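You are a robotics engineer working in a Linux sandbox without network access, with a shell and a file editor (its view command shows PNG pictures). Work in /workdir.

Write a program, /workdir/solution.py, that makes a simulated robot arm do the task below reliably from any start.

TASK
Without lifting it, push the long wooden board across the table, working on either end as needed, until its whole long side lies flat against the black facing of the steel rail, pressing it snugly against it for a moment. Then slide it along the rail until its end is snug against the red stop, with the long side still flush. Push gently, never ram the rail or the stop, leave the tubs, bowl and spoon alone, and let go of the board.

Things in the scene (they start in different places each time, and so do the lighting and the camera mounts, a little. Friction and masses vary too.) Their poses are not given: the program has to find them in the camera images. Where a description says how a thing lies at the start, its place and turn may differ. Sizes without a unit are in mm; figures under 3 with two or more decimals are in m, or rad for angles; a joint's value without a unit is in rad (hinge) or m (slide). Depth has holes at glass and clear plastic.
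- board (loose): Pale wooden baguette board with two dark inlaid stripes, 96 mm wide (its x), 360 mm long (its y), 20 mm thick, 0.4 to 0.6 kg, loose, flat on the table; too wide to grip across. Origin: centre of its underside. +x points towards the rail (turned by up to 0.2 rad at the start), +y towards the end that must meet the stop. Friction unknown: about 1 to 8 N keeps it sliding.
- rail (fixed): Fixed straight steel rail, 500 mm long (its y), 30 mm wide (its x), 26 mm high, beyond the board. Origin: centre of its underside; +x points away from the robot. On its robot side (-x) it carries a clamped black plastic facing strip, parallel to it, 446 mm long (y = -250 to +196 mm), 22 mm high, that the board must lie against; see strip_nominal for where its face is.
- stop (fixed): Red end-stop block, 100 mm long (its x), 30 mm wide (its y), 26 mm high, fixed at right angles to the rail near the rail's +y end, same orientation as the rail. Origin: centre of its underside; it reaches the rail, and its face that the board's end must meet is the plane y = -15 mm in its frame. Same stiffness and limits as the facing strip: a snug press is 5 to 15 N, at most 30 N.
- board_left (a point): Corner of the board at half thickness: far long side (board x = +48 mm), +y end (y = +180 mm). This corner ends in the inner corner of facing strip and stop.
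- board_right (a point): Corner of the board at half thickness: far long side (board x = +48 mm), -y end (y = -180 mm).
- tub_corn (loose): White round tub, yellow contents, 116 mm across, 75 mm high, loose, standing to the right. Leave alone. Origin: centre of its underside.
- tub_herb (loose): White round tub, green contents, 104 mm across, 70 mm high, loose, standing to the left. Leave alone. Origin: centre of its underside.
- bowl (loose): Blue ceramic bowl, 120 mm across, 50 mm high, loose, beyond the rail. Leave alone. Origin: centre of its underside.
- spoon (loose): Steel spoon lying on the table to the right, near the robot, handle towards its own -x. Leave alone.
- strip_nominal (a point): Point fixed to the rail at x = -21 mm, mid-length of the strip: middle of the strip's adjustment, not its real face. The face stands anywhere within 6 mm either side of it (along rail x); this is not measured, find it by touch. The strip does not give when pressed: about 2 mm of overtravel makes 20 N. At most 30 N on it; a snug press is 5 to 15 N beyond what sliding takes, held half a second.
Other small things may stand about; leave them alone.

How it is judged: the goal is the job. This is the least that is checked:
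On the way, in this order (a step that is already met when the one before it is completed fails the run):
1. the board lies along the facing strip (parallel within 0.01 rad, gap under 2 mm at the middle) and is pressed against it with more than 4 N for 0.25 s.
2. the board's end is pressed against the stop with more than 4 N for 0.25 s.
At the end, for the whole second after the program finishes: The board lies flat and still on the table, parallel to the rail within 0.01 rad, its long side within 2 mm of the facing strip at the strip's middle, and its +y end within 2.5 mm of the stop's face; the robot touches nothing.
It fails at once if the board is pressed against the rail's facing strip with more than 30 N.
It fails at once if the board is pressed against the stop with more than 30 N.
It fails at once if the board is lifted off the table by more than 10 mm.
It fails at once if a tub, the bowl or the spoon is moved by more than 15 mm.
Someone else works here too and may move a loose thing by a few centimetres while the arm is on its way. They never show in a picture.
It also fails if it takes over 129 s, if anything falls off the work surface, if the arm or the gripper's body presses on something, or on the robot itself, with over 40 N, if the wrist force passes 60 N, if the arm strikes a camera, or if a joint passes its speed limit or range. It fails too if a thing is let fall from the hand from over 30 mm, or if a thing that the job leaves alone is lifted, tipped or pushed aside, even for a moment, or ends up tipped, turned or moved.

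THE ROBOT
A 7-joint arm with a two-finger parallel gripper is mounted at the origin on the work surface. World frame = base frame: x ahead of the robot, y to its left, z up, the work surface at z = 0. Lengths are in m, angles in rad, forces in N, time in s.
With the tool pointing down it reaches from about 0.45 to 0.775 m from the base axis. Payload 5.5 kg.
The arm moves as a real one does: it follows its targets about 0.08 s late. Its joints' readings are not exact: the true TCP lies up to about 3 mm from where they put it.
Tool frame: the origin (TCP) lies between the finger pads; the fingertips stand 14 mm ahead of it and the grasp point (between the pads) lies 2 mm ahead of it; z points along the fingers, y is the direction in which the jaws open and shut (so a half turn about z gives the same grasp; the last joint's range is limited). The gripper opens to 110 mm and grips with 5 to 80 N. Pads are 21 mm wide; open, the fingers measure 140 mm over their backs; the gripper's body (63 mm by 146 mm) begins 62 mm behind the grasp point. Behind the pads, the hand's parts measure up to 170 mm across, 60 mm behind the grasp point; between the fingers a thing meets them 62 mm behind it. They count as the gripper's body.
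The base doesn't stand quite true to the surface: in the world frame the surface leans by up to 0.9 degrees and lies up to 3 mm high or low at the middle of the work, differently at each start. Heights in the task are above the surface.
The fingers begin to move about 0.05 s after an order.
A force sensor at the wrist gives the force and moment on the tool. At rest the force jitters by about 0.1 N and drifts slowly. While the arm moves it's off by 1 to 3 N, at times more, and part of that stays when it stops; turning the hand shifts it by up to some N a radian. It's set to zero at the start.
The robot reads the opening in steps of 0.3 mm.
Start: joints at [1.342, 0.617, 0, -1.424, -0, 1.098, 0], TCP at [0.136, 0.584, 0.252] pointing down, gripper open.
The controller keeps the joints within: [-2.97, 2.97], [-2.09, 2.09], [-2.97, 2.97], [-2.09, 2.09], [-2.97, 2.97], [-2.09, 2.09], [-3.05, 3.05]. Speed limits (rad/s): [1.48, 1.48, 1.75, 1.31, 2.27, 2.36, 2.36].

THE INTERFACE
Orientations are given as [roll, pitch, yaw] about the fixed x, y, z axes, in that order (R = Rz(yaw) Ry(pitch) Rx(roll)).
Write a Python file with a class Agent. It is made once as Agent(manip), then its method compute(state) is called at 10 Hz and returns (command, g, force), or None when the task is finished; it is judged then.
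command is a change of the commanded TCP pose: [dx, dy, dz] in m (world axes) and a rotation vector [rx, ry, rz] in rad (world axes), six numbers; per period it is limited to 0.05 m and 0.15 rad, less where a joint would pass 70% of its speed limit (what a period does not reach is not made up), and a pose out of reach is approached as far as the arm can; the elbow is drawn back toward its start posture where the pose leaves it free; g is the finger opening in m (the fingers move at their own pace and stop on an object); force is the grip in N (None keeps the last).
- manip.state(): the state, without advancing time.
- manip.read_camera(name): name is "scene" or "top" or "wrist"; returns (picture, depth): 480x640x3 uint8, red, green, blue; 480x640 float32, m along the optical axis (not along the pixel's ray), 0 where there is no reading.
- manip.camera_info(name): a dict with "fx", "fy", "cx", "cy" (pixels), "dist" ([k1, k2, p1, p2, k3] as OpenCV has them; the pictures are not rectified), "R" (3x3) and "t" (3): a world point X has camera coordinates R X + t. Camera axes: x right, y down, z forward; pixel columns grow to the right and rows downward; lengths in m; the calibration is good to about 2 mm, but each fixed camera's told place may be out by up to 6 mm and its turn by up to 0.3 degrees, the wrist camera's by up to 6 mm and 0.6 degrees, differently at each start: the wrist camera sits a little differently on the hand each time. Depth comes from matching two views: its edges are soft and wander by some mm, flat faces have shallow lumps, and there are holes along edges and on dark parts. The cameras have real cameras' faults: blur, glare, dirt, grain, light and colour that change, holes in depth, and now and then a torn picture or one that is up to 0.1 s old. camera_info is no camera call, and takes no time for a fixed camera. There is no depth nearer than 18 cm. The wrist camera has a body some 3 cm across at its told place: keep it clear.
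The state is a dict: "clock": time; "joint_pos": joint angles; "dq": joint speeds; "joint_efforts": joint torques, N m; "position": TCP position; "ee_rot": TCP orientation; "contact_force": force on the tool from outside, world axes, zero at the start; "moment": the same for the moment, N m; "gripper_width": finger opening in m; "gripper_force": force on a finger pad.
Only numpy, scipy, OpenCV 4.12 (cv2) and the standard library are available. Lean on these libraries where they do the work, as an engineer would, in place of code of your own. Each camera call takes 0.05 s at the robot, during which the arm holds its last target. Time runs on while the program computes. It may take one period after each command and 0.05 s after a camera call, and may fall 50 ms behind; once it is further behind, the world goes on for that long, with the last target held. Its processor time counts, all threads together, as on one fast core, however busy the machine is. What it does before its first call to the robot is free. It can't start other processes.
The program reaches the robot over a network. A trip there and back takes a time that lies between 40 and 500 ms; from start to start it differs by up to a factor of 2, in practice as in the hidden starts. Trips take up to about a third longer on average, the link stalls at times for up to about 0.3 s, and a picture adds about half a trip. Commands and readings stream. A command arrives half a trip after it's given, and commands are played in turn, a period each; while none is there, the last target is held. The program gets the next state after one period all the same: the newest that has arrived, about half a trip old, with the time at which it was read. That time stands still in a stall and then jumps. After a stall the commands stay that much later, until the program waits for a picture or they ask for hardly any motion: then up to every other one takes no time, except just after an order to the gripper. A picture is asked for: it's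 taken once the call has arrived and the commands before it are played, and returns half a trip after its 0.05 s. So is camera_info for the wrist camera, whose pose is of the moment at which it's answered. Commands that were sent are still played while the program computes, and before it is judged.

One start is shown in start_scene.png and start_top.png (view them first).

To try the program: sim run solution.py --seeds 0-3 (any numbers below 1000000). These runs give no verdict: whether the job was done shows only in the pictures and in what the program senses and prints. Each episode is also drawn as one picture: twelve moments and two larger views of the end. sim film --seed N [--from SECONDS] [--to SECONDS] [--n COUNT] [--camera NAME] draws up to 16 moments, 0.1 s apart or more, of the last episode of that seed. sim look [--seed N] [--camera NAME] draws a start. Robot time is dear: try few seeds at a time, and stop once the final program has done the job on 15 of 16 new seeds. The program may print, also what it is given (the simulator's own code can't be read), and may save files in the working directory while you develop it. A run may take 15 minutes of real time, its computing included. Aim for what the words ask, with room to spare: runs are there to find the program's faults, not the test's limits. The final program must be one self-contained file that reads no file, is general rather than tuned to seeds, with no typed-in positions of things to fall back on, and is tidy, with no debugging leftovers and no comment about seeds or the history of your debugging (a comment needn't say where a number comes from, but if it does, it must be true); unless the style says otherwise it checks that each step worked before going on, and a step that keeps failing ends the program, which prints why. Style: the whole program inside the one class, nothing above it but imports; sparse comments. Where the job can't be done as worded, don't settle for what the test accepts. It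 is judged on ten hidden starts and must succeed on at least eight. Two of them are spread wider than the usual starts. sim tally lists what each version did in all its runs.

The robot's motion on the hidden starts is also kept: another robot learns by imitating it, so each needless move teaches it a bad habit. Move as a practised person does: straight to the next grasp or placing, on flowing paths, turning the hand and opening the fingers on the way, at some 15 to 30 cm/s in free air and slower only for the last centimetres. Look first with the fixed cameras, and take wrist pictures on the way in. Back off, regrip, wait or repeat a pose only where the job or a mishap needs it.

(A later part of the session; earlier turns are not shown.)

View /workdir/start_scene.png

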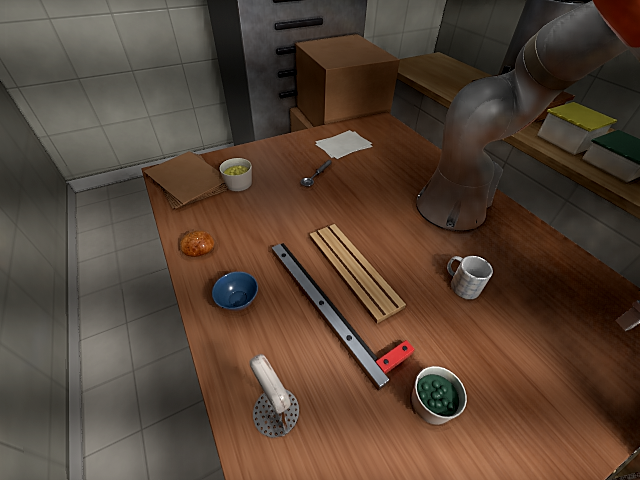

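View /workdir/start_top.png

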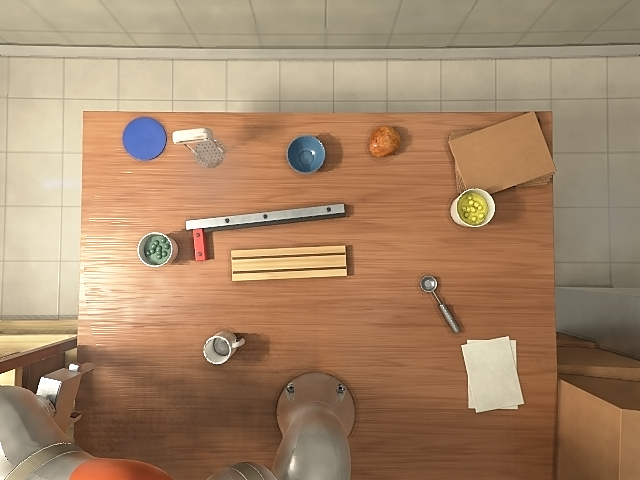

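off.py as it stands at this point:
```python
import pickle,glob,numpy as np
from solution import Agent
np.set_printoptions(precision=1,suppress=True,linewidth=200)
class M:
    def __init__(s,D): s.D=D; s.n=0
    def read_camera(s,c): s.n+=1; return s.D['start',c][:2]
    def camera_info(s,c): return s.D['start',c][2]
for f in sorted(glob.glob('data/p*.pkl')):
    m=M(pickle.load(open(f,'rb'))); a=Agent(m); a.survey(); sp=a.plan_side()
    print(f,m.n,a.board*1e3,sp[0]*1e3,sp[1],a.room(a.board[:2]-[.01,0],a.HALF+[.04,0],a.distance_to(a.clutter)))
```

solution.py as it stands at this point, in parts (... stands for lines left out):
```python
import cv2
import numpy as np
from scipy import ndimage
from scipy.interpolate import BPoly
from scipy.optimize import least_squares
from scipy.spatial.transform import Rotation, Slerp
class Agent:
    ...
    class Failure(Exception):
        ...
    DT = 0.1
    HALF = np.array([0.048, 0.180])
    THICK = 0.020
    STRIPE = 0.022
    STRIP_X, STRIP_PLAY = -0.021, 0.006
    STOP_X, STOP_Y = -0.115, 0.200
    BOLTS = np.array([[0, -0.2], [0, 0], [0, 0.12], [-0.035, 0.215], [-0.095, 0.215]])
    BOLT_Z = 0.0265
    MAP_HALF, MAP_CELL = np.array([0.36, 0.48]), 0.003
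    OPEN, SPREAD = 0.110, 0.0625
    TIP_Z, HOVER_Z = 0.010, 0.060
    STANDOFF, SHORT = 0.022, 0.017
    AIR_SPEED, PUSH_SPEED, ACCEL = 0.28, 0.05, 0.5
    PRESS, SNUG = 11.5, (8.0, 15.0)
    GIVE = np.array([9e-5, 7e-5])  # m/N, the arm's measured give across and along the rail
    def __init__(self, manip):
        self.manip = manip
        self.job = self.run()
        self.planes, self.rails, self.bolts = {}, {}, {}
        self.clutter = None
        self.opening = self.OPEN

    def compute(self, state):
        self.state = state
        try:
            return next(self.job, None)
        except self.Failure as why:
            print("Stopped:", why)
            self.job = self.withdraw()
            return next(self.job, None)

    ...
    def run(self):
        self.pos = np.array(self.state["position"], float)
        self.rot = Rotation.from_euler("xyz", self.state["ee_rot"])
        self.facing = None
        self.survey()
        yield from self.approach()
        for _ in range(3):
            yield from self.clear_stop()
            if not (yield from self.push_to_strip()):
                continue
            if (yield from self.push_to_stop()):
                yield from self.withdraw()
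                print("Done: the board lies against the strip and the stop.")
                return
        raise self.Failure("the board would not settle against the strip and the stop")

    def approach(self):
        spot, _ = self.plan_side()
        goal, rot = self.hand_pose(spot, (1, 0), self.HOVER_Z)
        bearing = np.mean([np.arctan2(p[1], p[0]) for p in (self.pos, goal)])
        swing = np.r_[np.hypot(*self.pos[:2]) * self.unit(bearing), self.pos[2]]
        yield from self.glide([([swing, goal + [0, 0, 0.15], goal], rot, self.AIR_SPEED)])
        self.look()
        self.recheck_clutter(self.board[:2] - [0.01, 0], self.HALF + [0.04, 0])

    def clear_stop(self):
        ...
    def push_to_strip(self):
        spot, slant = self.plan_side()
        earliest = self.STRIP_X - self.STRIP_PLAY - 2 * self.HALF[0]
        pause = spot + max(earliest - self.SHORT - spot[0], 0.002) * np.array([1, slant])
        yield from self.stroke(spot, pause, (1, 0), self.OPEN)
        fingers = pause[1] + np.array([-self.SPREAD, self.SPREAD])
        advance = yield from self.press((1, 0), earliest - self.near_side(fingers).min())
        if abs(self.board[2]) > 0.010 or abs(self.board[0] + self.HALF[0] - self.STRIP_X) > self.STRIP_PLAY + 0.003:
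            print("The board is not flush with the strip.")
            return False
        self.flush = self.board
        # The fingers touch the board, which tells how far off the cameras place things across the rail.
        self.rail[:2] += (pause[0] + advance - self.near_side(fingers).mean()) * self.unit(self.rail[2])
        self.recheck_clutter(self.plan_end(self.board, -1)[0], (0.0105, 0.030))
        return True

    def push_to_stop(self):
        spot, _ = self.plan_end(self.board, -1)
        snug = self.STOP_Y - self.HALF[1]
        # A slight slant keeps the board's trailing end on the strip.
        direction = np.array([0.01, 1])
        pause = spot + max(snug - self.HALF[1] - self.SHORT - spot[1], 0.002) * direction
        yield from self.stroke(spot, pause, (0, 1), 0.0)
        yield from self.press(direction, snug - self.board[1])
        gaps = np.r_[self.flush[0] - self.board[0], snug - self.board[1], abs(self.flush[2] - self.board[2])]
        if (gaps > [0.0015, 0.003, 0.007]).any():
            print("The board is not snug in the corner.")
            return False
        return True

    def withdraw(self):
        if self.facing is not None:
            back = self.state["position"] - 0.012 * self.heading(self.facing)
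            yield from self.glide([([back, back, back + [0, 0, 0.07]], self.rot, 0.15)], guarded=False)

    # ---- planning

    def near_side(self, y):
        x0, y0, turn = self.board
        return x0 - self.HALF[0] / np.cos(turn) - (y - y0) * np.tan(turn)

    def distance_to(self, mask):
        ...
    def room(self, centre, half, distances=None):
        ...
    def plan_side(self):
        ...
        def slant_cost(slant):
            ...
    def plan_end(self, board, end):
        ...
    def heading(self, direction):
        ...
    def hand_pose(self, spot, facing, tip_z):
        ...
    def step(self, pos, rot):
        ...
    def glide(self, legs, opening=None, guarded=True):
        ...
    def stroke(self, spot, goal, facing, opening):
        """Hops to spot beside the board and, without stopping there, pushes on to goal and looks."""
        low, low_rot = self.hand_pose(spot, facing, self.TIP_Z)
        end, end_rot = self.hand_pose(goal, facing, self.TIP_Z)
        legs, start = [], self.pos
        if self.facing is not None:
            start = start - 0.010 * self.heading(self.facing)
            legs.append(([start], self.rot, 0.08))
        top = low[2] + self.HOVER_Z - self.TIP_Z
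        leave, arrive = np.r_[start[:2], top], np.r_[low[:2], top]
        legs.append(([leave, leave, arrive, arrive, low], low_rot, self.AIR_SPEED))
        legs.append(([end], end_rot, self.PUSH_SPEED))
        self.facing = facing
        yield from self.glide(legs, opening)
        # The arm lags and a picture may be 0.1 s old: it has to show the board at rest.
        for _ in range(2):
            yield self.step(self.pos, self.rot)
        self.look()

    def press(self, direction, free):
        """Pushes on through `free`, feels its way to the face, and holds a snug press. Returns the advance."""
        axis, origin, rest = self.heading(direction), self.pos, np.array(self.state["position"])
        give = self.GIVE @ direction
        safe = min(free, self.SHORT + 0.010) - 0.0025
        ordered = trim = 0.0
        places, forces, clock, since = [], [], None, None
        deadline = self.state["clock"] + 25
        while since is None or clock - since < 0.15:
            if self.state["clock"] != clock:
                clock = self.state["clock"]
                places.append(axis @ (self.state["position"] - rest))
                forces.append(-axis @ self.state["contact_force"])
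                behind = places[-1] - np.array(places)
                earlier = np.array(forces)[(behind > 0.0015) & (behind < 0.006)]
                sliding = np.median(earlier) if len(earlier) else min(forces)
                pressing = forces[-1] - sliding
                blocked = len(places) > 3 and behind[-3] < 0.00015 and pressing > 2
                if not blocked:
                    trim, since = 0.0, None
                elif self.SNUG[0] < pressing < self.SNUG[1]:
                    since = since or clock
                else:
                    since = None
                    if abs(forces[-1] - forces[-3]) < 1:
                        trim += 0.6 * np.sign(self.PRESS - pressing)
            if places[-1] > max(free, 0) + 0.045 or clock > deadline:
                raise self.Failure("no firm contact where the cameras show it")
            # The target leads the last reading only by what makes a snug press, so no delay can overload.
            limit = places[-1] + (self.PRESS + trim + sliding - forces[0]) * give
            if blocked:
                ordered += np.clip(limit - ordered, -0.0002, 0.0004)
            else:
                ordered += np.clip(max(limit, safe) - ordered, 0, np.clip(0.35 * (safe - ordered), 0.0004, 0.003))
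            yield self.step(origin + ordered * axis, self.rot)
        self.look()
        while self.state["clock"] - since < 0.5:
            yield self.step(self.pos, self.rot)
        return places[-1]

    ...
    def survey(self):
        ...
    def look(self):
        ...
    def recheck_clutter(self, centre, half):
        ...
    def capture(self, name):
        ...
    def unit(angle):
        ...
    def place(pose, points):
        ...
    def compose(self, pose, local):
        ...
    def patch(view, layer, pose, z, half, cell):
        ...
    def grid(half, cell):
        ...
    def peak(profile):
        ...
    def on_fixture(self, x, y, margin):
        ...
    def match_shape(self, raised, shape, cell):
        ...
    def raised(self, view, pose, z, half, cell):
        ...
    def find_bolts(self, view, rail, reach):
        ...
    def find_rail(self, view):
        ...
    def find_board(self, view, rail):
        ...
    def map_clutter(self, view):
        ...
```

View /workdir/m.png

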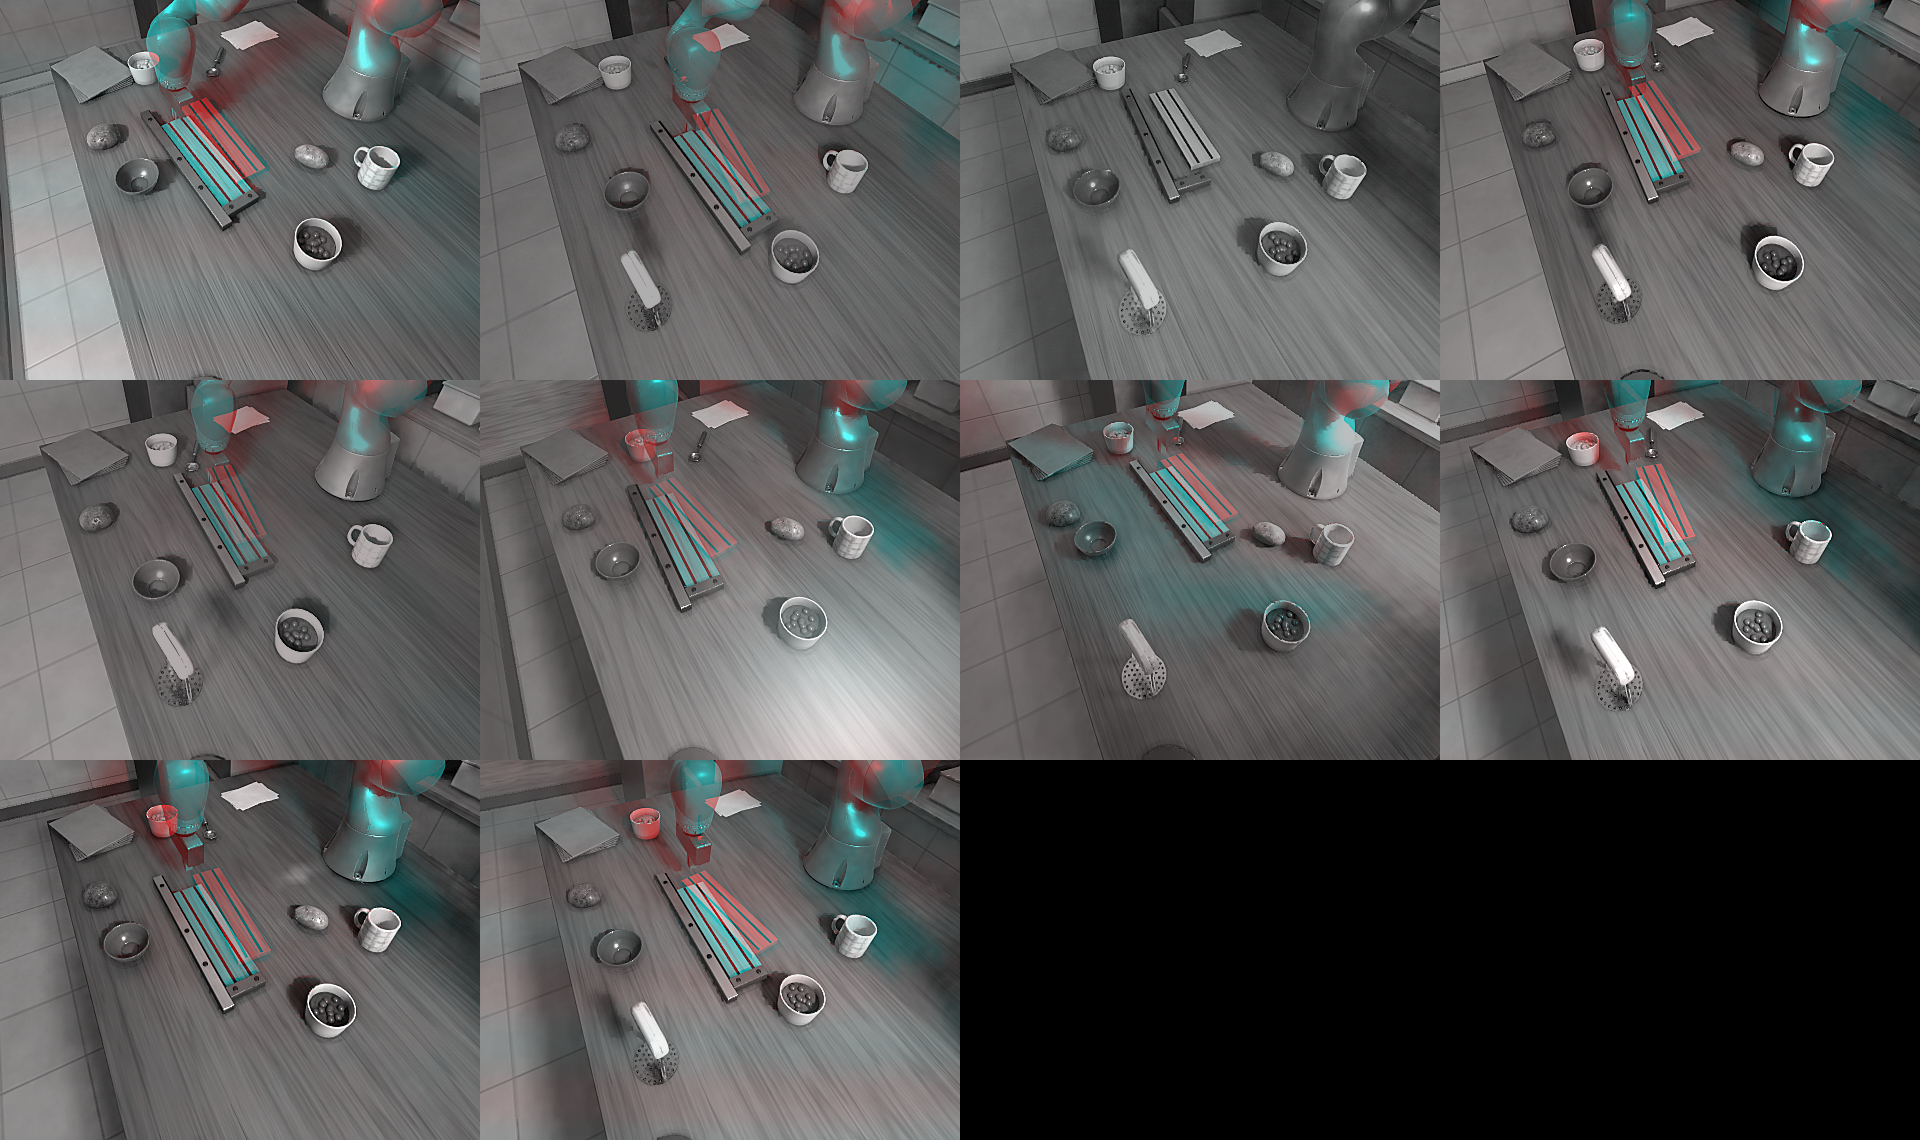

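```bash
cd /workdir; cat > wrap2.txt <<'E'

Base2=Agent
class Agent(Base2):
    n=0
    def approach(s):
        yield from super().approach()
        spot,_=s.plan_end(s.board,-1)
        c=max(s.place(s.board,s.HALF)[1],s.place(s.board,(-.048,.18))[1])
        yield from s.stroke(spot,spot+(0.022+0.2-c-.004)*s.unit(s.board[2]+np.pi/2),(0,1),0.0)
    def push_to_stop(s):
        r=yield from super().push_to_stop()
        s.n+=1
        return r and s.n>1
E
cat solution.py wrap.txt wrap2.txt > dbg2.py; sim run dbg2.py --seeds 1
```

```text
seed 1: ran (61.51 s, 0.7 s of it while the program computed)
  peaks (forces smoothed over 0.04 s; joint_speed as a share of its limit): {'wrist_N': 20.41, 'joint_speed': 0.37}
  printed:
    t 0.0 1 top board [-153.9  -22.5  -61.6]
    t 0.0 2 scene board [-153.5  -21.9  -59.7]
    t 4.5 3 scene board [-153.7  -22.2  -60.7]
       stroke [-183.9 -222.7] [-180.4 -165.2] (0, 1)
    t 8.4 5 scene board [-149.7   16.3  -69.5]
       stroke [-153.6  219.1] [-157.5  162.6] (0, -1)
    t 12.9 6 scene board [-148.1  -15.6  -48.4]
       stroke [-221.1  -13.3] [-140.   -13.3] (1, 0)
    t 17.1 7 scene board [-91.4 -14.4  -4.4]
    t 24.3 8 scene board [-66.4 -14.6   0.8]
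       press free 16.7 advance 25.1 took 7.3 F [-15.4  -3.8  13.3]
       stroke [ -84.2 -216.7] [ -83.8 -177. ] (0, 1)
       held F [-13.8  -3.3  11.8]
    t 27.8 9 scene board [-66.4   5.6   0.8]
    t 32.4 10 scene board [-66.4  20.5   0.7]
       press free 14.4 advance 15.6 took 4.7 F [ -0.6 -11.3  -2.6]
       stroke [-136.4   31.4] [-134.4   30.4] (1, 0)
       held F [ -0.8 -11.1  -2.8]
    t 35.1 11 scene board [-66.4  20.1   0.8]
    t 45.1 12 scene board [-66.4  20.1   0.7]
       press free -8.6 advance 19.8 took 10.0 F [-13.5  -2.6  10.9]
       stroke [ -84.2 -181.9] [ -84.2 -177. ] (0, 1)
       held F [-11.8  -2.5   9.8]
    t 47.9 13 scene board [-66.4  20.    0.7]
    t 58.1 14 scene board [-66.4  20.4   0.6]
       press free 0.0 advance 15.4 took 10.2 F [ 1.  -9.1 -2.4]
       held F [ 1.1 -8.7 -2.3]
    Done: the board lies against the strip and the stop.
    t 59.5 15 scene board [-66.4  19.9   0.7]
    data/r34211.pkl rail [672.9  -9.  108.6] table [-12.    1.9   4.1] q4max 1.972
seed 1 drawn, picture: /workdir/pics/film_24_1.png
1 run
```

```bash
cd /workdir; python3 - <<'E'
s=open('solution.py').read()
def rep(a,b):
    global s
    assert s.count(a)==1,a
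    s=s.replace(a,b)
def between(a,b,new):
    global s
    i=s.index(a); j=s.index(b,i); s=s[:i]+new+s[j:]
between("    DT = 0.1","    def compute",'''    DT = 0.1
    HALF, THICK, STRIPE = np.array([0.048, 0.180]), 0.020, 0.022
    STRIP_X, STRIP_PLAY = -0.021, 0.006
    STOP_X, STOP_Y = -0.115, 0.200
    BOLTS, BOLT_Z = np.array([[0, -0.2], [0, 0], [0, 0.12], [-0.035, 0.215], [-0.095, 0.215]]), 0.0265
    MAP_HALF, MAP_CELL = np.array([0.36, 0.48]), 0.003

    OPEN, SPREAD = 0.110, 0.0625
    TIP_Z, HOVER_Z = 0.010, 0.060
    STANDOFF = 0.022  # the fingers come down this far from the board
    SHORT = 0.017  # a stroke ends this far short of where the board may touch
    AIR_SPEED, PUSH_SPEED, ACCEL = 0.28, 0.05, 0.5
    PRESS, SNUG = 11.5, (8.0, 15.0)
    GIVE = np.array([9e-5, 7e-5])  # m/N, the arm's measured give across and along the rail

    def __init__(self, manip):
        self.manip = manip
        self.state = self.pos = self.rot = None
        self.opening, self.facing = self.OPEN, None
        self.table = self.rail = self.board = self.flush = None
        self.planes, self.rails, self.bolts = {}, {}, {}
        self.clutter = self.free = None
        self.job = self.run()

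''')
rep("        self.facing = None\n        self.survey()","        self.survey()")
between("            if not (yield from self.push_to_strip())","        raise self.Failure(\"the board would",'''            if (yield from self.push_to_strip()) and (yield from self.push_to_stop()):
                yield from self.withdraw()
                self.look()
                if self.seated():
                    print("Done. Seen off the strip: %.1f mm, off the stop: %.1f mm, skew: %.1f mrad." % tuple(1000 * self.gaps()))
                    return
''')
between("        snug = self.STOP_Y","    # ---- planning",'''        # A slight slant keeps the board's trailing end on the strip.
        direction = np.array([0.01, 1])
        pause = spot + max(self.STOP_Y - 2 * self.HALF[1] - self.SHORT - spot[1], 0.002) * direction
        yield from self.stroke(spot, pause, (0, 1), 0.0)
        yield from self.press("stop", direction, self.gaps()[1])
        return self.seated()

    def gaps(self):
        return np.array([self.flush[0] - self.board[0], self.STOP_Y - self.HALF[1] - self.board[1], self.board[2]])

    def seated(self):
        if (abs(self.gaps()) < [0.0015, 0.0025, 0.008]).all():
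            return True
        print("The board is not snug in the corner.")
        return False

    def withdraw(self):
        if self.facing is not None:
            back = self.state["position"] - 0.012 * self.heading(self.facing)
            self.facing = None
            yield from self.glide([([back, back, back + [0, 0, 0.05]], self.rot, 0.15)], guarded=False)

''')
rep("self.press((1, 0), earliest","self.press(\"strip\", (1, 0), earliest")
rep("def press(self, direction, free):","def press(self, face, direction, free):")
rep('raise self.Failure("no firm contact where the cameras show it")','raise self.Failure(f"no snug contact with the {face} where the cameras show it")')
rep('''        self.look()
        while self.state''','''        self.look()
        print(f"Pressed on the {face} with {-axis @ self.state['contact_force'] - sliding:.1f} N beyond {sliding:.1f} N of sliding.")
        while self.state''')
rep("if abs(self.board[2]) > 0.010 or","if abs(self.board[2]) > 0.008 or")
rep("abs(self.gaps()) < [0.0015, 0.0025, 0.008]","abs(self.gaps()) < [0.0015, 0.003, 0.008]")
open('solution.py','w').write(s)
E
cat solution.py; awk 'length>125' solution.py
```

```text
import cv2
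import numpy as np
from scipy import ndimage
from scipy.interpolate import BPoly
from scipy.optimize import least_squares
from scipy.spatial.transform import Rotation, Slerp


class Agent:
    """Pushes the board flush to the rail with two spread fingers, then to the stop with shut ones.

    Plans are made in the rail's frame: x across the rail, y along it, z above the table.
    """

    class Failure(Exception):
        pass

    DT = 0.1
    HALF, THICK, STRIPE = np.array([0.048, 0.180]), 0.020, 0.022
    STRIP_X, STRIP_PLAY = -0.021, 0.006
    STOP_X, STOP_Y = -0.115, 0.200
    BOLTS, BOLT_Z = np.array([[0, -0.2], [0, 0], [0, 0.12], [-0.035, 0.215], [-0.095, 0.215]]), 0.0265
    MAP_HALF, MAP_CELL = np.array([0.36, 0.48]), 0.003

    OPEN, SPREAD = 0.110, 0.0625
    TIP_Z, HOVER_Z = 0.010, 0.060
    STANDOFF = 0.022  # the fingers come down this far from the board
    SHORT = 0.017  # a stroke ends this far short of where the board may touch
    AIR_SPEED, PUSH_SPEED, ACCEL = 0.28, 0.05, 0.5
    PRESS, SNUG = 11.5, (8.0, 15.0)
    GIVE = np.array([9e-5, 7e-5])  # m/N, the arm's measured give across and along the rail

    def __init__(self, manip):
        self.manip = manip
        self.state = self.pos = self.rot = None
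        self.opening, self.facing = self.OPEN, None
        self.table = self.rail = self.board = self.flush = None
        self.planes, self.rails, self.bolts = {}, {}, {}
        self.clutter = self.free = None
        self.job = self.run()

    def compute(self, state):
        self.state = state
        try:
            return next(self.job, None)
        except self.Failure as why:
            print("Stopped:", why)
            self.job = self.withdraw()
            return next(self.job, None)

    # ---- the job

    def run(self):
        self.pos = np.array(self.state["position"], float)
        self.rot = Rotation.from_euler("xyz", self.state["ee_rot"])
        self.survey()
        yield from self.approach()
        for _ in range(3):
            yield from self.clear_stop()
            if (yield from self.push_to_strip()) and (yield from self.push_to_stop()):
                yield from self.withdraw()
                self.look()
                if self.seated():
                    print("Done. Seen off the strip: %.1f mm, off the stop: %.1f mm, skew: %.1f mrad." % tuple(1000 * self.gaps()))
                    return
        raise self.Failure("the board would not settle against the strip and the stop")

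    def approach(self):
        spot, _ = self.plan_side()
        goal, rot = self.hand_pose(spot, (1, 0), self.HOVER_Z)
        bearing = np.mean([np.arctan2(p[1], p[0]) for p in (self.pos, goal)])
        swing = np.r_[np.hypot(*self.pos[:2]) * self.unit(bearing), self.pos[2]]
        yield from self.glide([([swing, goal + [0, 0, 0.15], goal], rot, self.AIR_SPEED)])
        self.look()
        self.recheck_clutter(self.board[:2] - [0.01, 0], self.HALF + [0.04, 0])

    def clear_stop(self):
        """Backs the board off by its +y end if it would run into the stop on its way to the rail."""
        for _ in range(3):
            corner = self.place(self.board, self.HALF)
            middle = self.place(self.board, (-self.HALF[0], 0))
            overlap = max(corner[1], middle[1] + self.HALF[1]) - self.STOP_Y
            spot, cramped = self.plan_end(self.board, +1)
            alongside = corner[0] > self.STOP_X + 0.005
            if overlap < -0.008 or (cramped > 0.02 and alongside):
                return
            if cramped > 0.03:
                break
            along = self.unit(self.board[2] + np.pi / 2)
            standoff = (spot - self.board[:2]) @ along - self.HALF[1]
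            yield from self.stroke(spot, spot - (standoff + overlap + 0.035) * along, (0, -1), 0.0)
        raise self.Failure("the board cannot be got past the stop")

    def push_to_strip(self):
        spot, slant = self.plan_side()
        earliest = self.STRIP_X - self.STRIP_PLAY - 2 * self.HALF[0]
        pause = spot + max(earliest - self.SHORT - spot[0], 0.002) * np.array([1, slant])
        yield from self.stroke(spot, pause, (1, 0), self.OPEN)
        fingers = pause[1] + np.array([-self.SPREAD, self.SPREAD])
        advance = yield from self.press("strip", (1, 0), earliest - self.near_side(fingers).min())
        if abs(self.board[2]) > 0.008 or abs(self.board[0] + self.HALF[0] - self.STRIP_X) > self.STRIP_PLAY + 0.003:
            print("The board is not flush with the strip.")
            return False
        self.flush = self.board
        # The fingers touch the board, which tells how far off the cameras place things across the rail.
        self.rail[:2] += (pause[0] + advance - self.near_side(fingers).mean()) * self.unit(self.rail[2])
        self.recheck_clutter(self.plan_end(self.board, -1)[0], (0.0105, 0.030))
        return True

    def push_to_stop(self):
        spot, _ = self.plan_end(self.board, -1)
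        # A slight slant keeps the board's trailing end on the strip.
        direction = np.array([0.01, 1])
        pause = spot + max(self.STOP_Y - 2 * self.HALF[1] - self.SHORT - spot[1], 0.002) * direction
        yield from self.stroke(spot, pause, (0, 1), 0.0)
        yield from self.press("stop", direction, self.gaps()[1])
        return self.seated()

    def gaps(self):
        return np.array([self.flush[0] - self.board[0], self.STOP_Y - self.HALF[1] - self.board[1], self.board[2]])

    def seated(self):
        if (abs(self.gaps()) < [0.0015, 0.003, 0.008]).all():
            return True
        print("The board is not snug in the corner.")
        return False

    def withdraw(self):
        if self.facing is not None:
            back = self.state["position"] - 0.012 * self.heading(self.facing)
            self.facing = None
            yield from self.glide([([back, back, back + [0, 0, 0.05]], self.rot, 0.15)], guarded=False)

    # ---- planning

    def near_side(self, y):
        x0, y0, turn = self.board
        return x0 - self.HALF[0] / np.cos(turn) - (y - y0) * np.tan(turn)

    def distance_to(self, mask):
        return ndimage.distance_transform_edt(~mask) * self.MAP_CELL

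    def room(self, centre, half, distances=None):
        """Least distance from a rectangle to the stop and the things that must be left alone."""
        corners = np.add(centre, np.outer((-1, 1), half)) + self.MAP_HALF
        lo, hi = np.maximum(np.round(corners / self.MAP_CELL).astype(int), 0)
        cells = (self.free if distances is None else distances)[lo[0]:hi[0] + 1, lo[1]:hi[1] + 1]
        return cells.min() if cells.size else 0.0

    def plan_side(self):
        """Where the fingers come down behind the long side, and the push's slant along the rail."""
        middle = self.place(self.board, (-self.HALF[0], 0))
        flush = self.STRIP_X - self.HALF[0]
        travel = max(flush - self.HALF[0] - middle[0] - 0.02, 0.01)

        def slant_cost(slant):
            y = middle[1] + slant * travel
            at_stop = max(y + self.HALF[1] + 0.025 - self.STOP_Y, 0)
            passing = self.room(((self.board[0] + flush) / 2, (middle[1] + y) / 2), self.HALF)
            return 0.003 * abs(slant) + 3 * at_stop + max(0.015 - passing, 0) + self.plan_end((flush, y, 0), -1)[1]

        slant = min(np.linspace(-0.5, 0.5, 11), key=slant_cost)
        options = []
        for shift in np.linspace(-0.04, 0.04, 9):
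            fingers = middle[1] + shift + np.array([-self.SPREAD, self.SPREAD])
            x = self.near_side(fingers).min() - self.STANDOFF
            lead_in = self.STANDOFF * slant
            room = min(self.room((x - 0.0105, y - lead_in), (0.0105, 0.0075)) for y in fingers)
            options.append((0.05 * abs(shift) + max(0.02 - room, 0), x, fingers.mean() - lead_in))
        return np.array(min(options)[1:]), slant

    def plan_end(self, board, end):
        """Where the shut fingers come down behind the -y or +y end, and how cramped it is there.

        They push on the robot's side of the centre line, which turns the leading end into the strip.
        """
        options = []
        for side in (0.018, 0.027, 0.036):
            for standoff in (self.STANDOFF, 0.018, 0.014, 0.011):
                spot = self.place(board, (-side, end * (self.HALF[1] + standoff)))
                room = self.room(spot + [0, end * 0.015], (0.0105, 0.015))
                cost = 0.05 * (side - 0.018) + (max(0.02 - room, 0) ** 2 + (self.STANDOFF - standoff) ** 2) / 0.01
                options.append((cost, *spot))
        cost, *spot = min(options)
        return np.array(spot), cost

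    def heading(self, direction):
        xy = self.place((0, 0, self.rail[2]), direction)
        return np.r_[xy, self.table[:2] @ xy] / np.hypot(*xy)

    def hand_pose(self, spot, facing, tip_z):
        """The TCP pose that puts the fingers' leading face at spot, with their tips at tip_z."""
        xy = self.place(self.rail, spot)
        ahead = self.heading(facing) * [1, 1, 0]
        across = facing[0] != 0
        # The hand leans over the board: to keep the wrist within the elbow's range, and the body off the tubs.
        for lean in np.arange(0.04 if across else 0.10, 0.6, 0.01):
            up = np.sin(lean) * ahead + [0, 0, np.cos(lean)]
            face = np.cos(lean) * ahead - [0, 0, np.sin(lean)]
            edge = np.r_[xy, self.table @ np.r_[xy, 1] + tip_z] - (self.THICK - self.TIP_Z) * np.tan(lean) * ahead
            tcp = edge + 0.014 * up - (0.0105 if across else 0.015) * face
            if not across or np.hypot(*(tcp + 0.27 * up)[:2]) > 0.428:
                break
        down = Rotation.from_euler("xyz", [np.pi, 0, np.pi + self.rail[2]])
        return tcp, Rotation.from_rotvec(lean * np.cross([0, 0, 1], ahead)) * down

    # ---- motion

    def step(self, pos, rot):
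        command = np.r_[pos - self.pos, (rot * self.rot.inv()).as_rotvec()]
        self.pos, self.rot = pos, rot
        return command, self.opening, 20.0

    def glide(self, legs, opening=None, guarded=True):
        """Follows Bezier legs (control points, orientation at the end, speed) as one smooth motion."""
        points, limits, rots = [self.pos[None]], [[legs[0][2]]], [self.rot]
        for control, rot, speed in legs:
            curve = BPoly(np.vstack([points[-1][-1], *control])[:, None], [0, 1])
            points.append(curve(np.linspace(0, 1, 101)[1:]))
            limits.append(np.full(100, speed))
            rots.append(rot)
        points = np.vstack(points)
        arc = np.r_[0, np.cumsum(np.linalg.norm(np.diff(points, axis=0), axis=1) + 1e-9)]
        s, ds = np.linspace(0, arc[-1], int(arc[-1] / 0.0005) + 3, retstep=True)
        path = np.column_stack([np.interp(s, arc, c) for c in points.T])
        path = np.pad(path, ((40, 40), (0, 0)), "reflect", reflect_type="odd")
        path = ndimage.gaussian_filter1d(path, 7, axis=0)[40:-40]
        bend = np.linalg.norm(np.gradient(np.gradient(path, ds, axis=0), ds, axis=0), axis=1)
        v2 = np.minimum(np.interp(s, arc, np.concatenate(limits)) ** 2, self.ACCEL / (bend + 1e-6))
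        v2[[0, -1]] = 0
        ramp = 2 * self.ACCEL * s
        v2 = np.minimum(np.minimum.accumulate(v2 - ramp) + ramp, np.minimum.accumulate((v2 + ramp)[::-1])[::-1] - ramp)
        v = np.sqrt(np.maximum(v2, 1e-12))
        time = np.r_[0, np.cumsum(2 * ds / (v[1:] + v[:-1]))]
        turn = Slerp(arc[::100], Rotation.concatenate(rots))
        for at in np.interp(np.linspace(0, time[-1], int(time[-1] / self.DT) + 2)[1:], time, s):
            if guarded and np.linalg.norm(self.state["contact_force"]) > 35:
                raise self.Failure("the hand met something unexpected")
            if opening is not None and self.pos[2] > path[-1, 2] + 0.025:
                self.opening = opening
            yield self.step(np.array([np.interp(at, s, c) for c in path.T]), turn(at))

    def stroke(self, spot, goal, facing, opening):
        """Hops to spot beside the board and, without stopping there, pushes on to goal and looks."""
        low, low_rot = self.hand_pose(spot, facing, self.TIP_Z)
        end, end_rot = self.hand_pose(goal, facing, self.TIP_Z)
        legs, start = [], self.pos
        if self.facing is not None:
            start = start - 0.010 * self.heading(self.facing)
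            legs.append(([start], self.rot, 0.08))
        top = low[2] + self.HOVER_Z - self.TIP_Z
        leave, arrive = np.r_[start[:2], top], np.r_[low[:2], top]
        legs.append(([leave, leave, arrive, arrive, low], low_rot, self.AIR_SPEED))
        legs.append(([end], end_rot, self.PUSH_SPEED))
        self.facing = facing
        yield from self.glide(legs, opening)
        # The arm lags and a picture may be 0.1 s old: it has to show the board at rest.
        for _ in range(2):
            yield self.step(self.pos, self.rot)
        self.look()

    def press(self, face, direction, free):
        """Pushes on through `free`, feels its way to the face, and holds a snug press. Returns the advance."""
        axis, origin, rest = self.heading(direction), self.pos, np.array(self.state["position"])
        give = self.GIVE @ direction
        safe = min(free, self.SHORT + 0.010) - 0.0025
        ordered = trim = 0.0
        places, forces, clock, since = [], [], None, None
        deadline = self.state["clock"] + 25
        while since is None or clock - since < 0.15:
            if self.state["clock"] != clock:
                clock = self.state["clock"]
                places.append(axis @ (self.state["position"] - rest))
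                forces.append(-axis @ self.state["contact_force"])
                behind = places[-1] - np.array(places)
                earlier = np.array(forces)[(behind > 0.0015) & (behind < 0.006)]
                sliding = np.median(earlier) if len(earlier) else min(forces)
                pressing = forces[-1] - sliding
                blocked = len(places) > 3 and behind[-3] < 0.00015 and pressing > 2
                if not blocked:
                    trim, since = 0.0, None
                elif self.SNUG[0] < pressing < self.SNUG[1]:
                    since = since or clock
                else:
                    since = None
                    if abs(forces[-1] - forces[-3]) < 1:
                        trim += 0.6 * np.sign(self.PRESS - pressing)
            if places[-1] > max(free, 0) + 0.045 or clock > deadline:
                raise self.Failure(f"no snug contact with the {face} where the cameras show it")
            # The target leads the last reading only by what makes a snug press, so no delay can overload.
            limit = places[-1] + (self.PRESS + trim + sliding - forces[0]) * give
            if blocked:
                ordered += np.clip(limit - ordered, -0.0002, 0.0004)
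            else:
                ordered += np.clip(max(limit, safe) - ordered, 0, np.clip(0.35 * (safe - ordered), 0.0004, 0.003))
            yield self.step(origin + ordered * axis, self.rot)
        self.look()
        print(f"Pressed on the {face} with {-axis @ self.state['contact_force'] - sliding:.1f} N beyond {sliding:.1f} N of sliding.")
        while self.state["clock"] - since < 0.5:
            yield self.step(self.pos, self.rot)
        return places[-1]

    # ---- vision

    def survey(self):
        """Finds the table, the rail and the board in both fixed cameras, which have to agree."""
        for _ in range(3):
            self.planes, views, rails, boards, trusted = {}, {}, {}, {}, []
            for name in ("top", "scene"):
                views[name] = self.capture(name)
                rails[name], bolted = self.find_rail(views[name])
                board = None if rails[name] is None else self.find_board(views[name], rails[name])
                if board is not None:
                    boards[name] = board
                    trusted += [board] * bolted
            if len(trusted) == 2 and (np.ptp(trusted, axis=0) < [0.003, 0.005, 0.012]).all():
                break
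        if not trusted:
            raise self.Failure("the rail or the board is not to be seen")
        self.board = np.mean(trusted, axis=0)
        # Each camera keeps its own rail pose, so that its mounting error drops out of the gaps it measures.
        rail_on_board = np.r_[self.place((0, 0, -self.board[2]), -self.board[:2]), -self.board[2]]
        for name, board in boards.items():
            self.rails[name] = self.compose(self.compose(rails[name], board), rail_on_board)
            self.bolts[name] = self.find_bolts(views[name], self.rails[name], 8)
        self.rail = np.mean(list(self.rails.values()), axis=0)
        self.table = np.mean(list(self.planes.values()), axis=0)
        # The surface's height is known beforehand better than the cameras tell it.
        self.table[2] -= 0.6 * self.table @ np.r_[self.place(self.rail, self.board[:2]), 1]
        self.map_clutter(views["top"])

    def look(self):
        """Finds the board again; the top camera is second choice, as the arm hides much from it."""
        for name in ("scene", "scene", "top", "scene", "top", "top"):
            if name in self.rails:
                view = self.capture(name)
                # Bolts that seem to have moved give a torn picture away.
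                steady = np.linalg.norm(self.find_bolts(view, self.rails[name], 8) - self.bolts[name], axis=1) < 0.002
                board = self.find_board(view, self.rails[name]) if steady.sum() >= 3 else None
                if board is not None:
                    self.board, self.state = board, self.manip.state()
                    return
        raise self.Failure("the board is lost from sight")

    def recheck_clutter(self, centre, half):
        """Looks again if something stood so near that it may since have been moved into the way."""
        if self.room(centre, half, self.distance_to(self.clutter)) < 0.04:
            self.map_clutter(self.capture("top"))

    def capture(self, name):
        """An undistorted picture, each pixel's height above the table, and the projection."""
        picture, depth = self.manip.read_camera(name)
        cam = self.manip.camera_info(name)
        K = np.array([[cam["fx"], 0, cam["cx"]], [0, cam["fy"], cam["cy"]], [0, 0, 1]])
        R, t = np.array(cam["R"]), np.array(cam["t"])
        maps = cv2.initUndistortRectifyMap(K, np.array(cam["dist"]), None, K, depth.shape[::-1], cv2.CV_32FC1)
        depth = cv2.remap(depth, *maps, cv2.INTER_NEAREST)
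        v, u = np.indices(depth.shape)
        cloud = (np.dstack([(u - K[0, 2]) / K[0, 0] * depth, (v - K[1, 2]) / K[1, 1] * depth, depth]) - t) @ R
        if name not in self.planes:
            near = cloud[(abs(cloud - [0.52, 0, 0]) < [0.27, 0.45, 0.04]).all(axis=2)][::5]
            A = np.c_[near[:, :2], np.ones(len(near))]
            plane = np.array([0, 0, np.median(near[:, 2])])
            for tolerance in (0.012, 0.008, 0.005, 0.005):
                on = abs(A @ plane - near[:, 2]) < tolerance
                plane = np.linalg.lstsq(A[on], near[on, 2], rcond=None)[0]
            self.planes[name] = plane
        plane = self.planes[name]
        height = np.where(depth > 0, cloud @ np.r_[-plane[:2], 1] - plane[2], np.nan)
        return {"colour": cv2.remap(picture, *maps, cv2.INTER_CUBIC).astype(np.float32),
                "height": height.astype(np.float32), "plane": plane, "projection": K @ np.c_[R, t]}

    @staticmethod
    def unit(angle):
        return np.array([np.cos(angle), np.sin(angle)])

    @staticmethod
    def place(pose, points):
        c, s = np.cos(pose[2]), np.sin(pose[2])
        return np.array(points) @ [[c, s], [-s, c]] + pose[:2]

    def compose(self, pose, local):
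        return np.r_[self.place(pose, local[:2]), pose[2] + local[2]]

    @staticmethod
    def patch(view, layer, pose, z, half, cell):
        """A layer resampled on the level z around pose: rows along its x, columns along its y."""
        c, s = np.cos(pose[2]), np.sin(pose[2])
        nx, ny = (round(h / cell) for h in half)
        H = (view["projection"] @ np.array([[1, 0, 0], [0, 1, 0], view["plane"] + [0, 0, z], [0, 0, 1]])
             @ [[c, -s, pose[0]], [s, c, pose[1]], [0, 0, 1]] @ [[0, cell, -nx * cell], [cell, 0, -ny * cell], [0, 0, 1]])
        mode = cv2.INTER_CUBIC if layer == "colour" else cv2.INTER_NEAREST
        return cv2.warpPerspective(view[layer], H, (2 * ny + 1, 2 * nx + 1), flags=cv2.WARP_INVERSE_MAP | mode)

    @staticmethod
    def grid(half, cell):
        return np.meshgrid(*(np.arange(-round(h / cell), round(h / cell) + 1) * cell for h in half), indexing="ij")

    @staticmethod
    def peak(profile):
        """The offset of a profile's maximum from its middle, in fractions of a sample."""
        i = np.argmax(profile[1:-1]) + 1
        a, b, c = profile[i - 1:i + 2]
        return i - (len(profile) - 1) / 2 + np.clip(0.5 * (a - c) / min(a - 2 * b + c, -1e-9), -1, 1)

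    def on_fixture(self, x, y, margin):
        rail = (x > self.STRIP_X - margin) & (x < 0.015 + margin) & (abs(y) < 0.25 + margin)
        stop = (x > self.STOP_X - margin) & (x < 0) & (abs(y - self.STOP_Y - 0.015) < 0.015 + margin)
        return rail | stop

    def match_shape(self, raised, shape, cell):
        """The best pose of a raised shape in a map, relative to the map's middle, and its score."""
        shape = shape.astype(np.uint8)
        ring = cv2.dilate(shape, np.ones((9, 9), np.uint8)) - shape
        template = (shape / shape.sum() - ring / ring.sum()).astype(np.float32)
        middle = (np.array(raised.shape) - 1) / 2
        best = (-1, None)
        for turn in np.arange(-0.54, 0.55, 0.03):
            M = cv2.getRotationMatrix2D(tuple(middle[::-1]), -np.degrees(turn), 1)
            scores = cv2.matchTemplate(cv2.warpAffine(raised, M, raised.shape[::-1]), template, cv2.TM_CCORR)
            if scores.max() > best[0]:
                at = np.unravel_index(scores.argmax(), scores.shape) - (np.array(scores.shape) - 1) / 2
                best = (scores.max(), np.r_[self.place((0, 0, turn), at * cell), turn])
        return best

    def raised(self, view, pose, z, half, cell):
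        """1 where something of height z lies, 0 where not, a half where the camera cannot tell."""
        height = self.patch(view, "height", pose, z, half, cell)
        level = np.where(height > 0.045, 0, np.clip(height / z, 0, 1))
        return np.where(height < 0.1, level, 0.5).astype(np.float32)

    def find_bolts(self, view, rail, reach):
        """The dark bolt heads of rail and stop in the frame `rail`, each sought within `reach` mm."""
        radius = np.hypot(*self.grid((0.012, 0.012), 0.001))
        head, disc = np.exp(-(radius / 0.006) ** 4), radius < 0.012
        red = self.patch(view, "colour", rail, self.BOLT_Z, (0.13, 0.25), 0.001)[..., 0]
        dark = cv2.filter2D(red, -1, disc / disc.sum() - head / head.sum())
        offsets = []
        for i, j in np.round(self.BOLTS * 1000).astype(int) + [130, 250]:
            window = dark[i - reach:i + reach + 1, j - reach:j + reach + 1]
            offsets.append([self.peak(window.max(axis=1)), self.peak(window.max(axis=0))])
        return self.BOLTS + np.array(offsets) / 1000

    def find_rail(self, view):
        """The rail's pose, roughly from its outline and finely from its bolts, and whether these fit."""
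        cell, workspace = 0.004, np.array([0.6, 0, 0])
        shape = self.on_fixture(*self.grid((0.136, 0.272), cell), 0)
        score, pose = self.match_shape(self.raised(view, workspace, 0.025, (0.4, 0.55), cell), shape, cell)
        if score < 0.5:
            return None, False
        pose = pose + workspace
        # Along the rail only the stop's place matters.
        weights = np.c_[np.ones(5), np.where(self.BOLTS[:, 1] > 0.1, 1, 0.4)]
        for reach in (12, 5):
            seen = self.find_bolts(view, pose, reach)
            fit = least_squares(lambda p: (weights * (self.place(p, self.BOLTS) - seen)).ravel(),
                                np.zeros(3), loss="soft_l1", f_scale=0.001)
            pose = self.compose(pose, fit.x)
        fits = np.linalg.norm(fit.fun.reshape(-1, 2), axis=1) < 0.0025
        return pose, bool(fits[0] and fits.sum() >= 4)

    def find_board(self, view, rail):
        """The board's pose in the rail's frame: roughly from its outline, finely from its stripes."""
        cell, half, centre = 0.004, (0.2, 0.4), np.array([-0.14, 0, 0])
        raised = self.raised(view, self.compose(rail, centre), self.THICK, half, cell)
        x, y = self.grid(half, cell)
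        raised[self.on_fixture(x + centre[0], y, 0.002)] = 0
        x, y = self.grid(self.HALF + 0.02, cell)
        score, pose = self.match_shape(raised, (abs(x) <= self.HALF[0]) & (abs(y) <= self.HALF[1]), cell)
        if score < 0.3:
            return None
        pose = pose + centre

        offset = abs(abs(np.arange(-33, 34)) - self.STRIPE * 1000)
        stripe, flank = 1.0 * (offset <= 3), 1.0 * ((offset > 5) & (offset <= 11))
        kernel = (flank / flank.sum() - stripe / stripe.sum())[:, None]
        stations = np.arange(-160, 161, 20)
        for _ in range(2):
            window = (self.compose(rail, pose), self.THICK, (0.05, 0.22), 0.001)
            grey = self.patch(view, "colour", *window).mean(axis=2)
            contrast = cv2.filter2D(grey, -1, kernel)[38:63]
            covered = (~(self.patch(view, "height", *window)[20:81] < 0.04)).mean(axis=0) > 0.5
            clear = [y for y in stations if not covered[205 + y:236 + y].any()]
            if len(clear) < 5:
                return None
            along = np.array(clear) / 1000
            across = np.array([self.peak(contrast[:, 210 + y:231 + y].mean(axis=1)) for y in clear]) / 1000
            fit = least_squares(lambda p: p[0] - p[1] * along - across, np.zeros(2), loss="cauchy", f_scale=0.0007)
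            pose = self.compose(pose, (fit.x[0], 0, fit.x[1]))
        on_line = abs(fit.fun) < 0.0015
        if on_line.mean() < 0.75 or np.ptp(along[on_line]) < 0.12:
            return None

        strength = contrast[12] / max(np.median(contrast[12, 220 + np.array(clear)]), 1e-3)
        shifts = []
        for inward in (slice(None), slice(None, None, -1)):
            if not covered[inward][25:70].any():
                rise = np.convolve(np.clip(strength[inward], -0.3, 1.3), np.r_[np.ones(10), 0, -np.ones(10)] / 10, "same")[27:58]
                if rise.max() > 0.4:
                    shifts.append(self.peak(rise) * (inward.step or 1) / 1000)
        if not shifts or np.ptp(shifts) > 0.007:
            return None
        return self.compose(pose, (0, np.mean(shifts), 0))

    def map_clutter(self, view):
        """Updates the map of other things on the table wherever the arm does not hide it."""
        window = (self.rails.get("top", self.rail), 0.008, self.MAP_HALF, self.MAP_CELL)
        height = self.patch(view, "height", *window)
        colour = cv2.GaussianBlur(self.patch(view, "colour", *window), (0, 0), 1)
        x, y = self.grid(self.MAP_HALF, self.MAP_CELL)
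        local = self.place((0, 0, -self.board[2]), np.dstack([x, y]) - self.board[:2])
        known = (abs(local) < self.HALF + 0.010).all(axis=2) | self.on_fixture(x, y, 0.016)
        level = cv2.GaussianBlur(np.where(known, 0, np.clip(np.nan_to_num(height), -0.01, 0.012)), (0, 0), 1.5)
        # The spoon barely stands out in depth, but it is much greyer than the wood.
        grey = np.clip(150 * colour[..., 2] / (colour[..., 0] + 1), 0, 255).astype(np.uint8)
        grey = grey.astype(int) - cv2.medianBlur(grey, 51) > 20
        labels, count = ndimage.label(((level > 0.005) | (grey & (level > 0.001))) & ~known)
        bulk = np.bincount(labels.ravel(), level.ravel() > 0.005)
        clutter = ((bulk > 10) & (np.bincount(labels.ravel()) > 60))[labels] & (labels > 0)
        if self.clutter is not None:
            hand = self.place((0, 0, -self.rail[2]), self.pos[:2] - self.rail[:2])
            hidden = ndimage.maximum_filter(height > 0.12, 21) | (np.hypot(x - hand[0], y - hand[1]) < 0.12)
            clutter = np.where(hidden, self.clutter, clutter)
        self.clutter = clutter
        stop = self.on_fixture(x, y, 0) & (x < self.STRIP_X - 0.01)
        self.free = self.distance_to(clutter | stop)
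                    print("Done. Seen off the strip: %.1f mm, off the stop: %.1f mm, skew: %.1f mrad." % tuple(1000 * self.gaps()))
        print(f"Pressed on the {face} with {-axis @ self.state['contact_force'] - sliding:.1f} N beyond {sliding:.1f} N of sliding.")
                rise = np.convolve(np.clip(strength[inward], -0.3, 1.3), np.r_[np.ones(10), 0, -np.ones(10)] / 10, "same")[27:58]
```

```bash
cd /workdir; cat > tear.py <<'E'
import pickle,glob,numpy as np,cv2
n=0;bad=[]
for f in glob.glob('data/r*.pkl'):
    P=pickle.load(open(f,'rb'))['pics']
    for cam in('top','scene'):
        Q=[p for p in P if p[0]==cam]
        g=[cv2.cvtColor(p[2],cv2.COLOR_RGB2GRAY).astype(np.float32) for p in Q]
        for i in range(1,len(Q)):
            n+=1; sl=slice(0,256) if cam=='scene' else slice(400,640)
            sh=[cv2.phaseCorrelate(cv2.GaussianBlur(g[0][r:r+60,sl],(0,0),1),cv2.GaussianBlur(g[i][r:r+60,sl],(0,0),1),cv2.createHanningWindow(g[0][r:r+60,sl].shape[::-1],cv2.CV_32F))[0] for r in range(0,480,60)]
            if np.abs(sh).max()>1: print(f,cam,i,np.round(sh,1).tolist()); bad.append(Q[i][2])
print(n)
if bad: cv2.imwrite('m.png',np.hstack(bad[:3])[...,::-1])
E
python3 tear.py
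```

```text
71
```

```bash
cd /workdir; python3 - <<'E'
s=open('solution.py').read()
def rep(a,b):
    global s
    assert s.count(a)==1,a
    s=s.replace(a,b)
def between(a,b,new):
    global s
    i=s.index(a); j=s.index(b,i); s=s[:i]+new+s[j:]
rep('''            if len(trusted) == 2 and (np.ptp(trusted, axis=0) < [0.003, 0.005, 0.012]).all():
                break
''','''            if (len(trusted) == 2 and (np.ptp(trusted, axis=0) < [0.003, 0.005, 0.012]).all()
                    and (abs(rails["top"] - rails["scene"]) < 0.022).all()):
                break
''')
rep('''            self.rails[name] = self.compose(self.compose(rails[name], board), rail_on_board)
            self.bolts[name] = self.find_bolts(views[name], self.rails[name], 8)
''','''            self.anchor(name, views[name], self.compose(self.compose(rails[name], board), rail_on_board))
''')
between("    def look(","    def recheck",'''    def anchor(self, name, view, rail):
        self.rails[name], self.bolts[name] = rail, self.find_bolts(view, rail, 8)

    def look(self):
        """Finds the board again; the top camera is second choice, as the arm hides much from it."""
        for name in ("scene", "scene", "scene", "top", "top", "scene", "top"):
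            if name not in self.rails:
                continue
            view = self.capture(name)
            drift = np.linalg.norm(self.find_bolts(view, self.rails[name], 8) - self.bolts[name], axis=1)
            if np.median(drift) > 0.002:
                # The rail seems to have moved, so this picture or the anchoring one was torn.
                rail, bolted = self.find_rail(view)
                if bolted:
                    self.anchor(name, view, rail)
                continue
            board = self.find_board(view, self.rails[name])
            if board is not None:
                self.board, self.state = board, self.manip.state()
                return
        raise self.Failure("the board is lost from sight")

''')
rep('''                    print("Done. Seen off the strip: %.1f mm, off the stop: %.1f mm, skew: %.1f mrad." % tuple(1000 * self.gaps()))
''','''                    side, end, skew = 1000 * self.gaps()
                    print(f"Done. Gaps as seen: strip {side:.1f} mm, stop {end:.1f} mm; skew {skew:.1f} mrad.")
''')
rep('''        print(f"Pressed on the {face} with {-axis @ self.state['contact_force'] - sliding:.1f} N beyond {sliding:.1f} N of sliding.")
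''','''        pressing = -axis @ self.state["contact_force"] - sliding
        print(f"Pressed on the {face} with {pressing:.1f} N beyond {sliding:.1f} N of sliding.")
''')
rep('''        shifts = []
''','''        edge, shifts = np.r_[np.ones(10), 0, -np.ones(10)] / 10, []
''')
rep('np.r_[np.ones(10), 0, -np.ones(10)] / 10, "same")','edge, "same")')
rep("labels, count =","labels, _ =")
rep("        # Along the rail only the stop's place matters.\n","        # Along the rail, the bolts near the stop count most.\n")
rep("        give = self.GIVE @ direction\n","        give = self.GIVE @ direction\n")
open('solution.py','w').write(s)
E
python3 off.py | cut -c1-60; sim run solution.py --seeds 100-107
```

```text
data/p12461.pkl 2 [-138.8  -14.7  -25.1] [-210.3  -13.5] 0.0
data/p12755.pkl 2 [-141.7  -35.4 -178.2] [-222.2  -26.9] 0.0
data/p15567.pkl 2 [-140.8  -44.4  -87.5] [-216.1  -40.2] 0.0
data/p2091.pkl 2 [-136.2  -40.6   57. ] [-209.7  -43.4] 0.0 
data/p23631.pkl 2 [-124.6  -26.9  -23.1] [-196.1  -25.8] 0.0
data/p26176.pkl 2 [-126.6  -18.6   27.2] [-198.3  -19.9] 0.0
data/p26968.pkl 2 [-140.9  -47.9 -112.9] [-217.6  -42.5] 0.0
data/p31384.pkl 2 [-151.6  -40.1  -25.2] [-223.1  -38.9] 0.0
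data/p34211.pkl 2 [-153.7  -22.2  -60.7] [-227.4  -19.2] 0.0
data/p37839.pkl 2 [-151.3  -56.9 -175.6] [-231.6  -48.5] 0.0
data/p7822.pkl 2 [-135.3  -31.1  -24. ] [-206.7  -30. ] 0.0 
data/p8989.pkl 2 [-129.1  -60.1 -142.2] [-207.6  -64.2] 0.5 
seed 100: ran (22.26 s, 0.33 s of it while the program computed)
  peaks (forces smoothed over 0.04 s; joint_speed as a share of its limit): {'wrist_N': 21.02, 'joint_speed': 0.35}
  printed:
    Pressed on the strip with 14.5 N beyond 2.0 N of sliding.
    Pressed on the stop with 10.5 N beyond 1.7 N of sliding.
    Done. Gaps as seen: strip 0.0 mm, stop 1.4 mm; skew 1.2 mrad.
seed 101: ran (24.12 s, 0.51 s of it while the program computed)
  peaks (forces smoothed over 0.04 s; joint_speed as a share of its limit): {'wrist_N': 17.42, 'joint_speed': 0.38}
  printed:
    Pressed on the strip with 12.3 N beyond 1.6 N of sliding.
    Pressed on the stop with 11.0 N beyond 2.3 N of sliding.
    Done. Gaps as seen: strip 0.0 mm, stop -0.6 mm; skew 0.2 mrad.
seed 102: ran (27.49 s, 0.39 s of it while the program computed)
  peaks (forces smoothed over 0.04 s; joint_speed as a share of its limit): {'wrist_N': 14.61, 'joint_speed': 0.39}
  printed:
    Pressed on the strip with 11.9 N beyond 1.2 N of sliding.
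    Pressed on the stop with 11.7 N beyond 1.1 N of sliding.
    Done. Gaps as seen: strip 0.0 mm, stop 0.4 mm; skew -0.2 mrad.
seed 103: ran (23.94 s, 0.32 s of it while the program computed)
  peaks (forces smoothed over 0.04 s; joint_speed as a share of its limit): {'wrist_N': 16.1, 'joint_speed': 0.47}
  printed:
    Pressed on the strip with 13.4 N beyond 1.3 N of sliding.
    Pressed on the stop with 10.5 N beyond 1.6 N of sliding.
    Done. Gaps as seen: strip 0.0 mm, stop 0.0 mm; skew 0.6 mrad.
seed 104: ran (26.67 s, 0.27 s of it while the program computed)
  peaks (forces smoothed over 0.04 s; joint_speed as a share of its limit): {'wrist_N': 24.02, 'joint_speed': 0.34}
  printed:
    Pressed on the strip with 14.9 N beyond 2.8 N of sliding.
    Pressed on the stop with 9.9 N beyond 3.3 N of sliding.
    Done. Gaps as seen: strip 0.0 mm, stop 0.1 mm; skew 0.1 mrad.
seed 105: ran (27.02 s, 0.35 s of it while the program computed)
  peaks (forces smoothed over 0.04 s; joint_speed as a share of its limit): {'wrist_N': 19.8, 'joint_speed': 0.33}
  printed:
    Pressed on the strip with 13.4 N beyond 1.2 N of sliding.
    Pressed on the stop with 10.6 N beyond 2.0 N of sliding.
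    Done. Gaps as seen: strip 0.0 mm, stop -1.1 mm; skew 0.5 mrad.
seed 106: ran (21.62 s, 0.47 s of it while the program computed)
  peaks (forces smoothed over 0.04 s; joint_speed as a share of its limit): {'wrist_N': 17.37, 'joint_speed': 0.32}
  printed:
    Pressed on the strip with 12.0 N beyond 1.2 N of sliding.
    Pressed on the stop with 11.0 N beyond 1.7 N of sliding.
    Done. Gaps as seen: strip -0.1 mm, stop 0.0 mm; skew -1.1 mrad.
seed 107: ran (27.71 s, 0.32 s of it while the program computed)
  peaks (forces smoothed over 0.04 s; joint_speed as a share of its limit): {'wrist_N': 17.89, 'joint_speed': 0.36}
  printed:
    Pressed on the strip with 12.5 N beyond 1.1 N of sliding.
    Pressed on the stop with 11.3 N beyond 1.6 N of sliding.
    Done. Gaps as seen: strip 0.0 mm, stop -0.1 mm; skew 0.8 mrad.
seed 100 drawn, picture: /workdir/pics/film_32_100.png
seed 101 drawn, picture: /workdir/pics/film_32_101.png
seed 102 drawn, picture: /workdir/pics/film_32_102.png
seed 103 drawn, picture: /workdir/pics/film_32_103.png
seed 104 drawn, picture: /workdir/pics/film_32_104.png
seed 105 drawn, picture: /workdir/pics/film_32_105.png
seed 106 drawn, picture: /workdir/pics/film_32_106.png
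seed 107 drawn, picture: /workdir/pics/film_32_107.png
8 run
```

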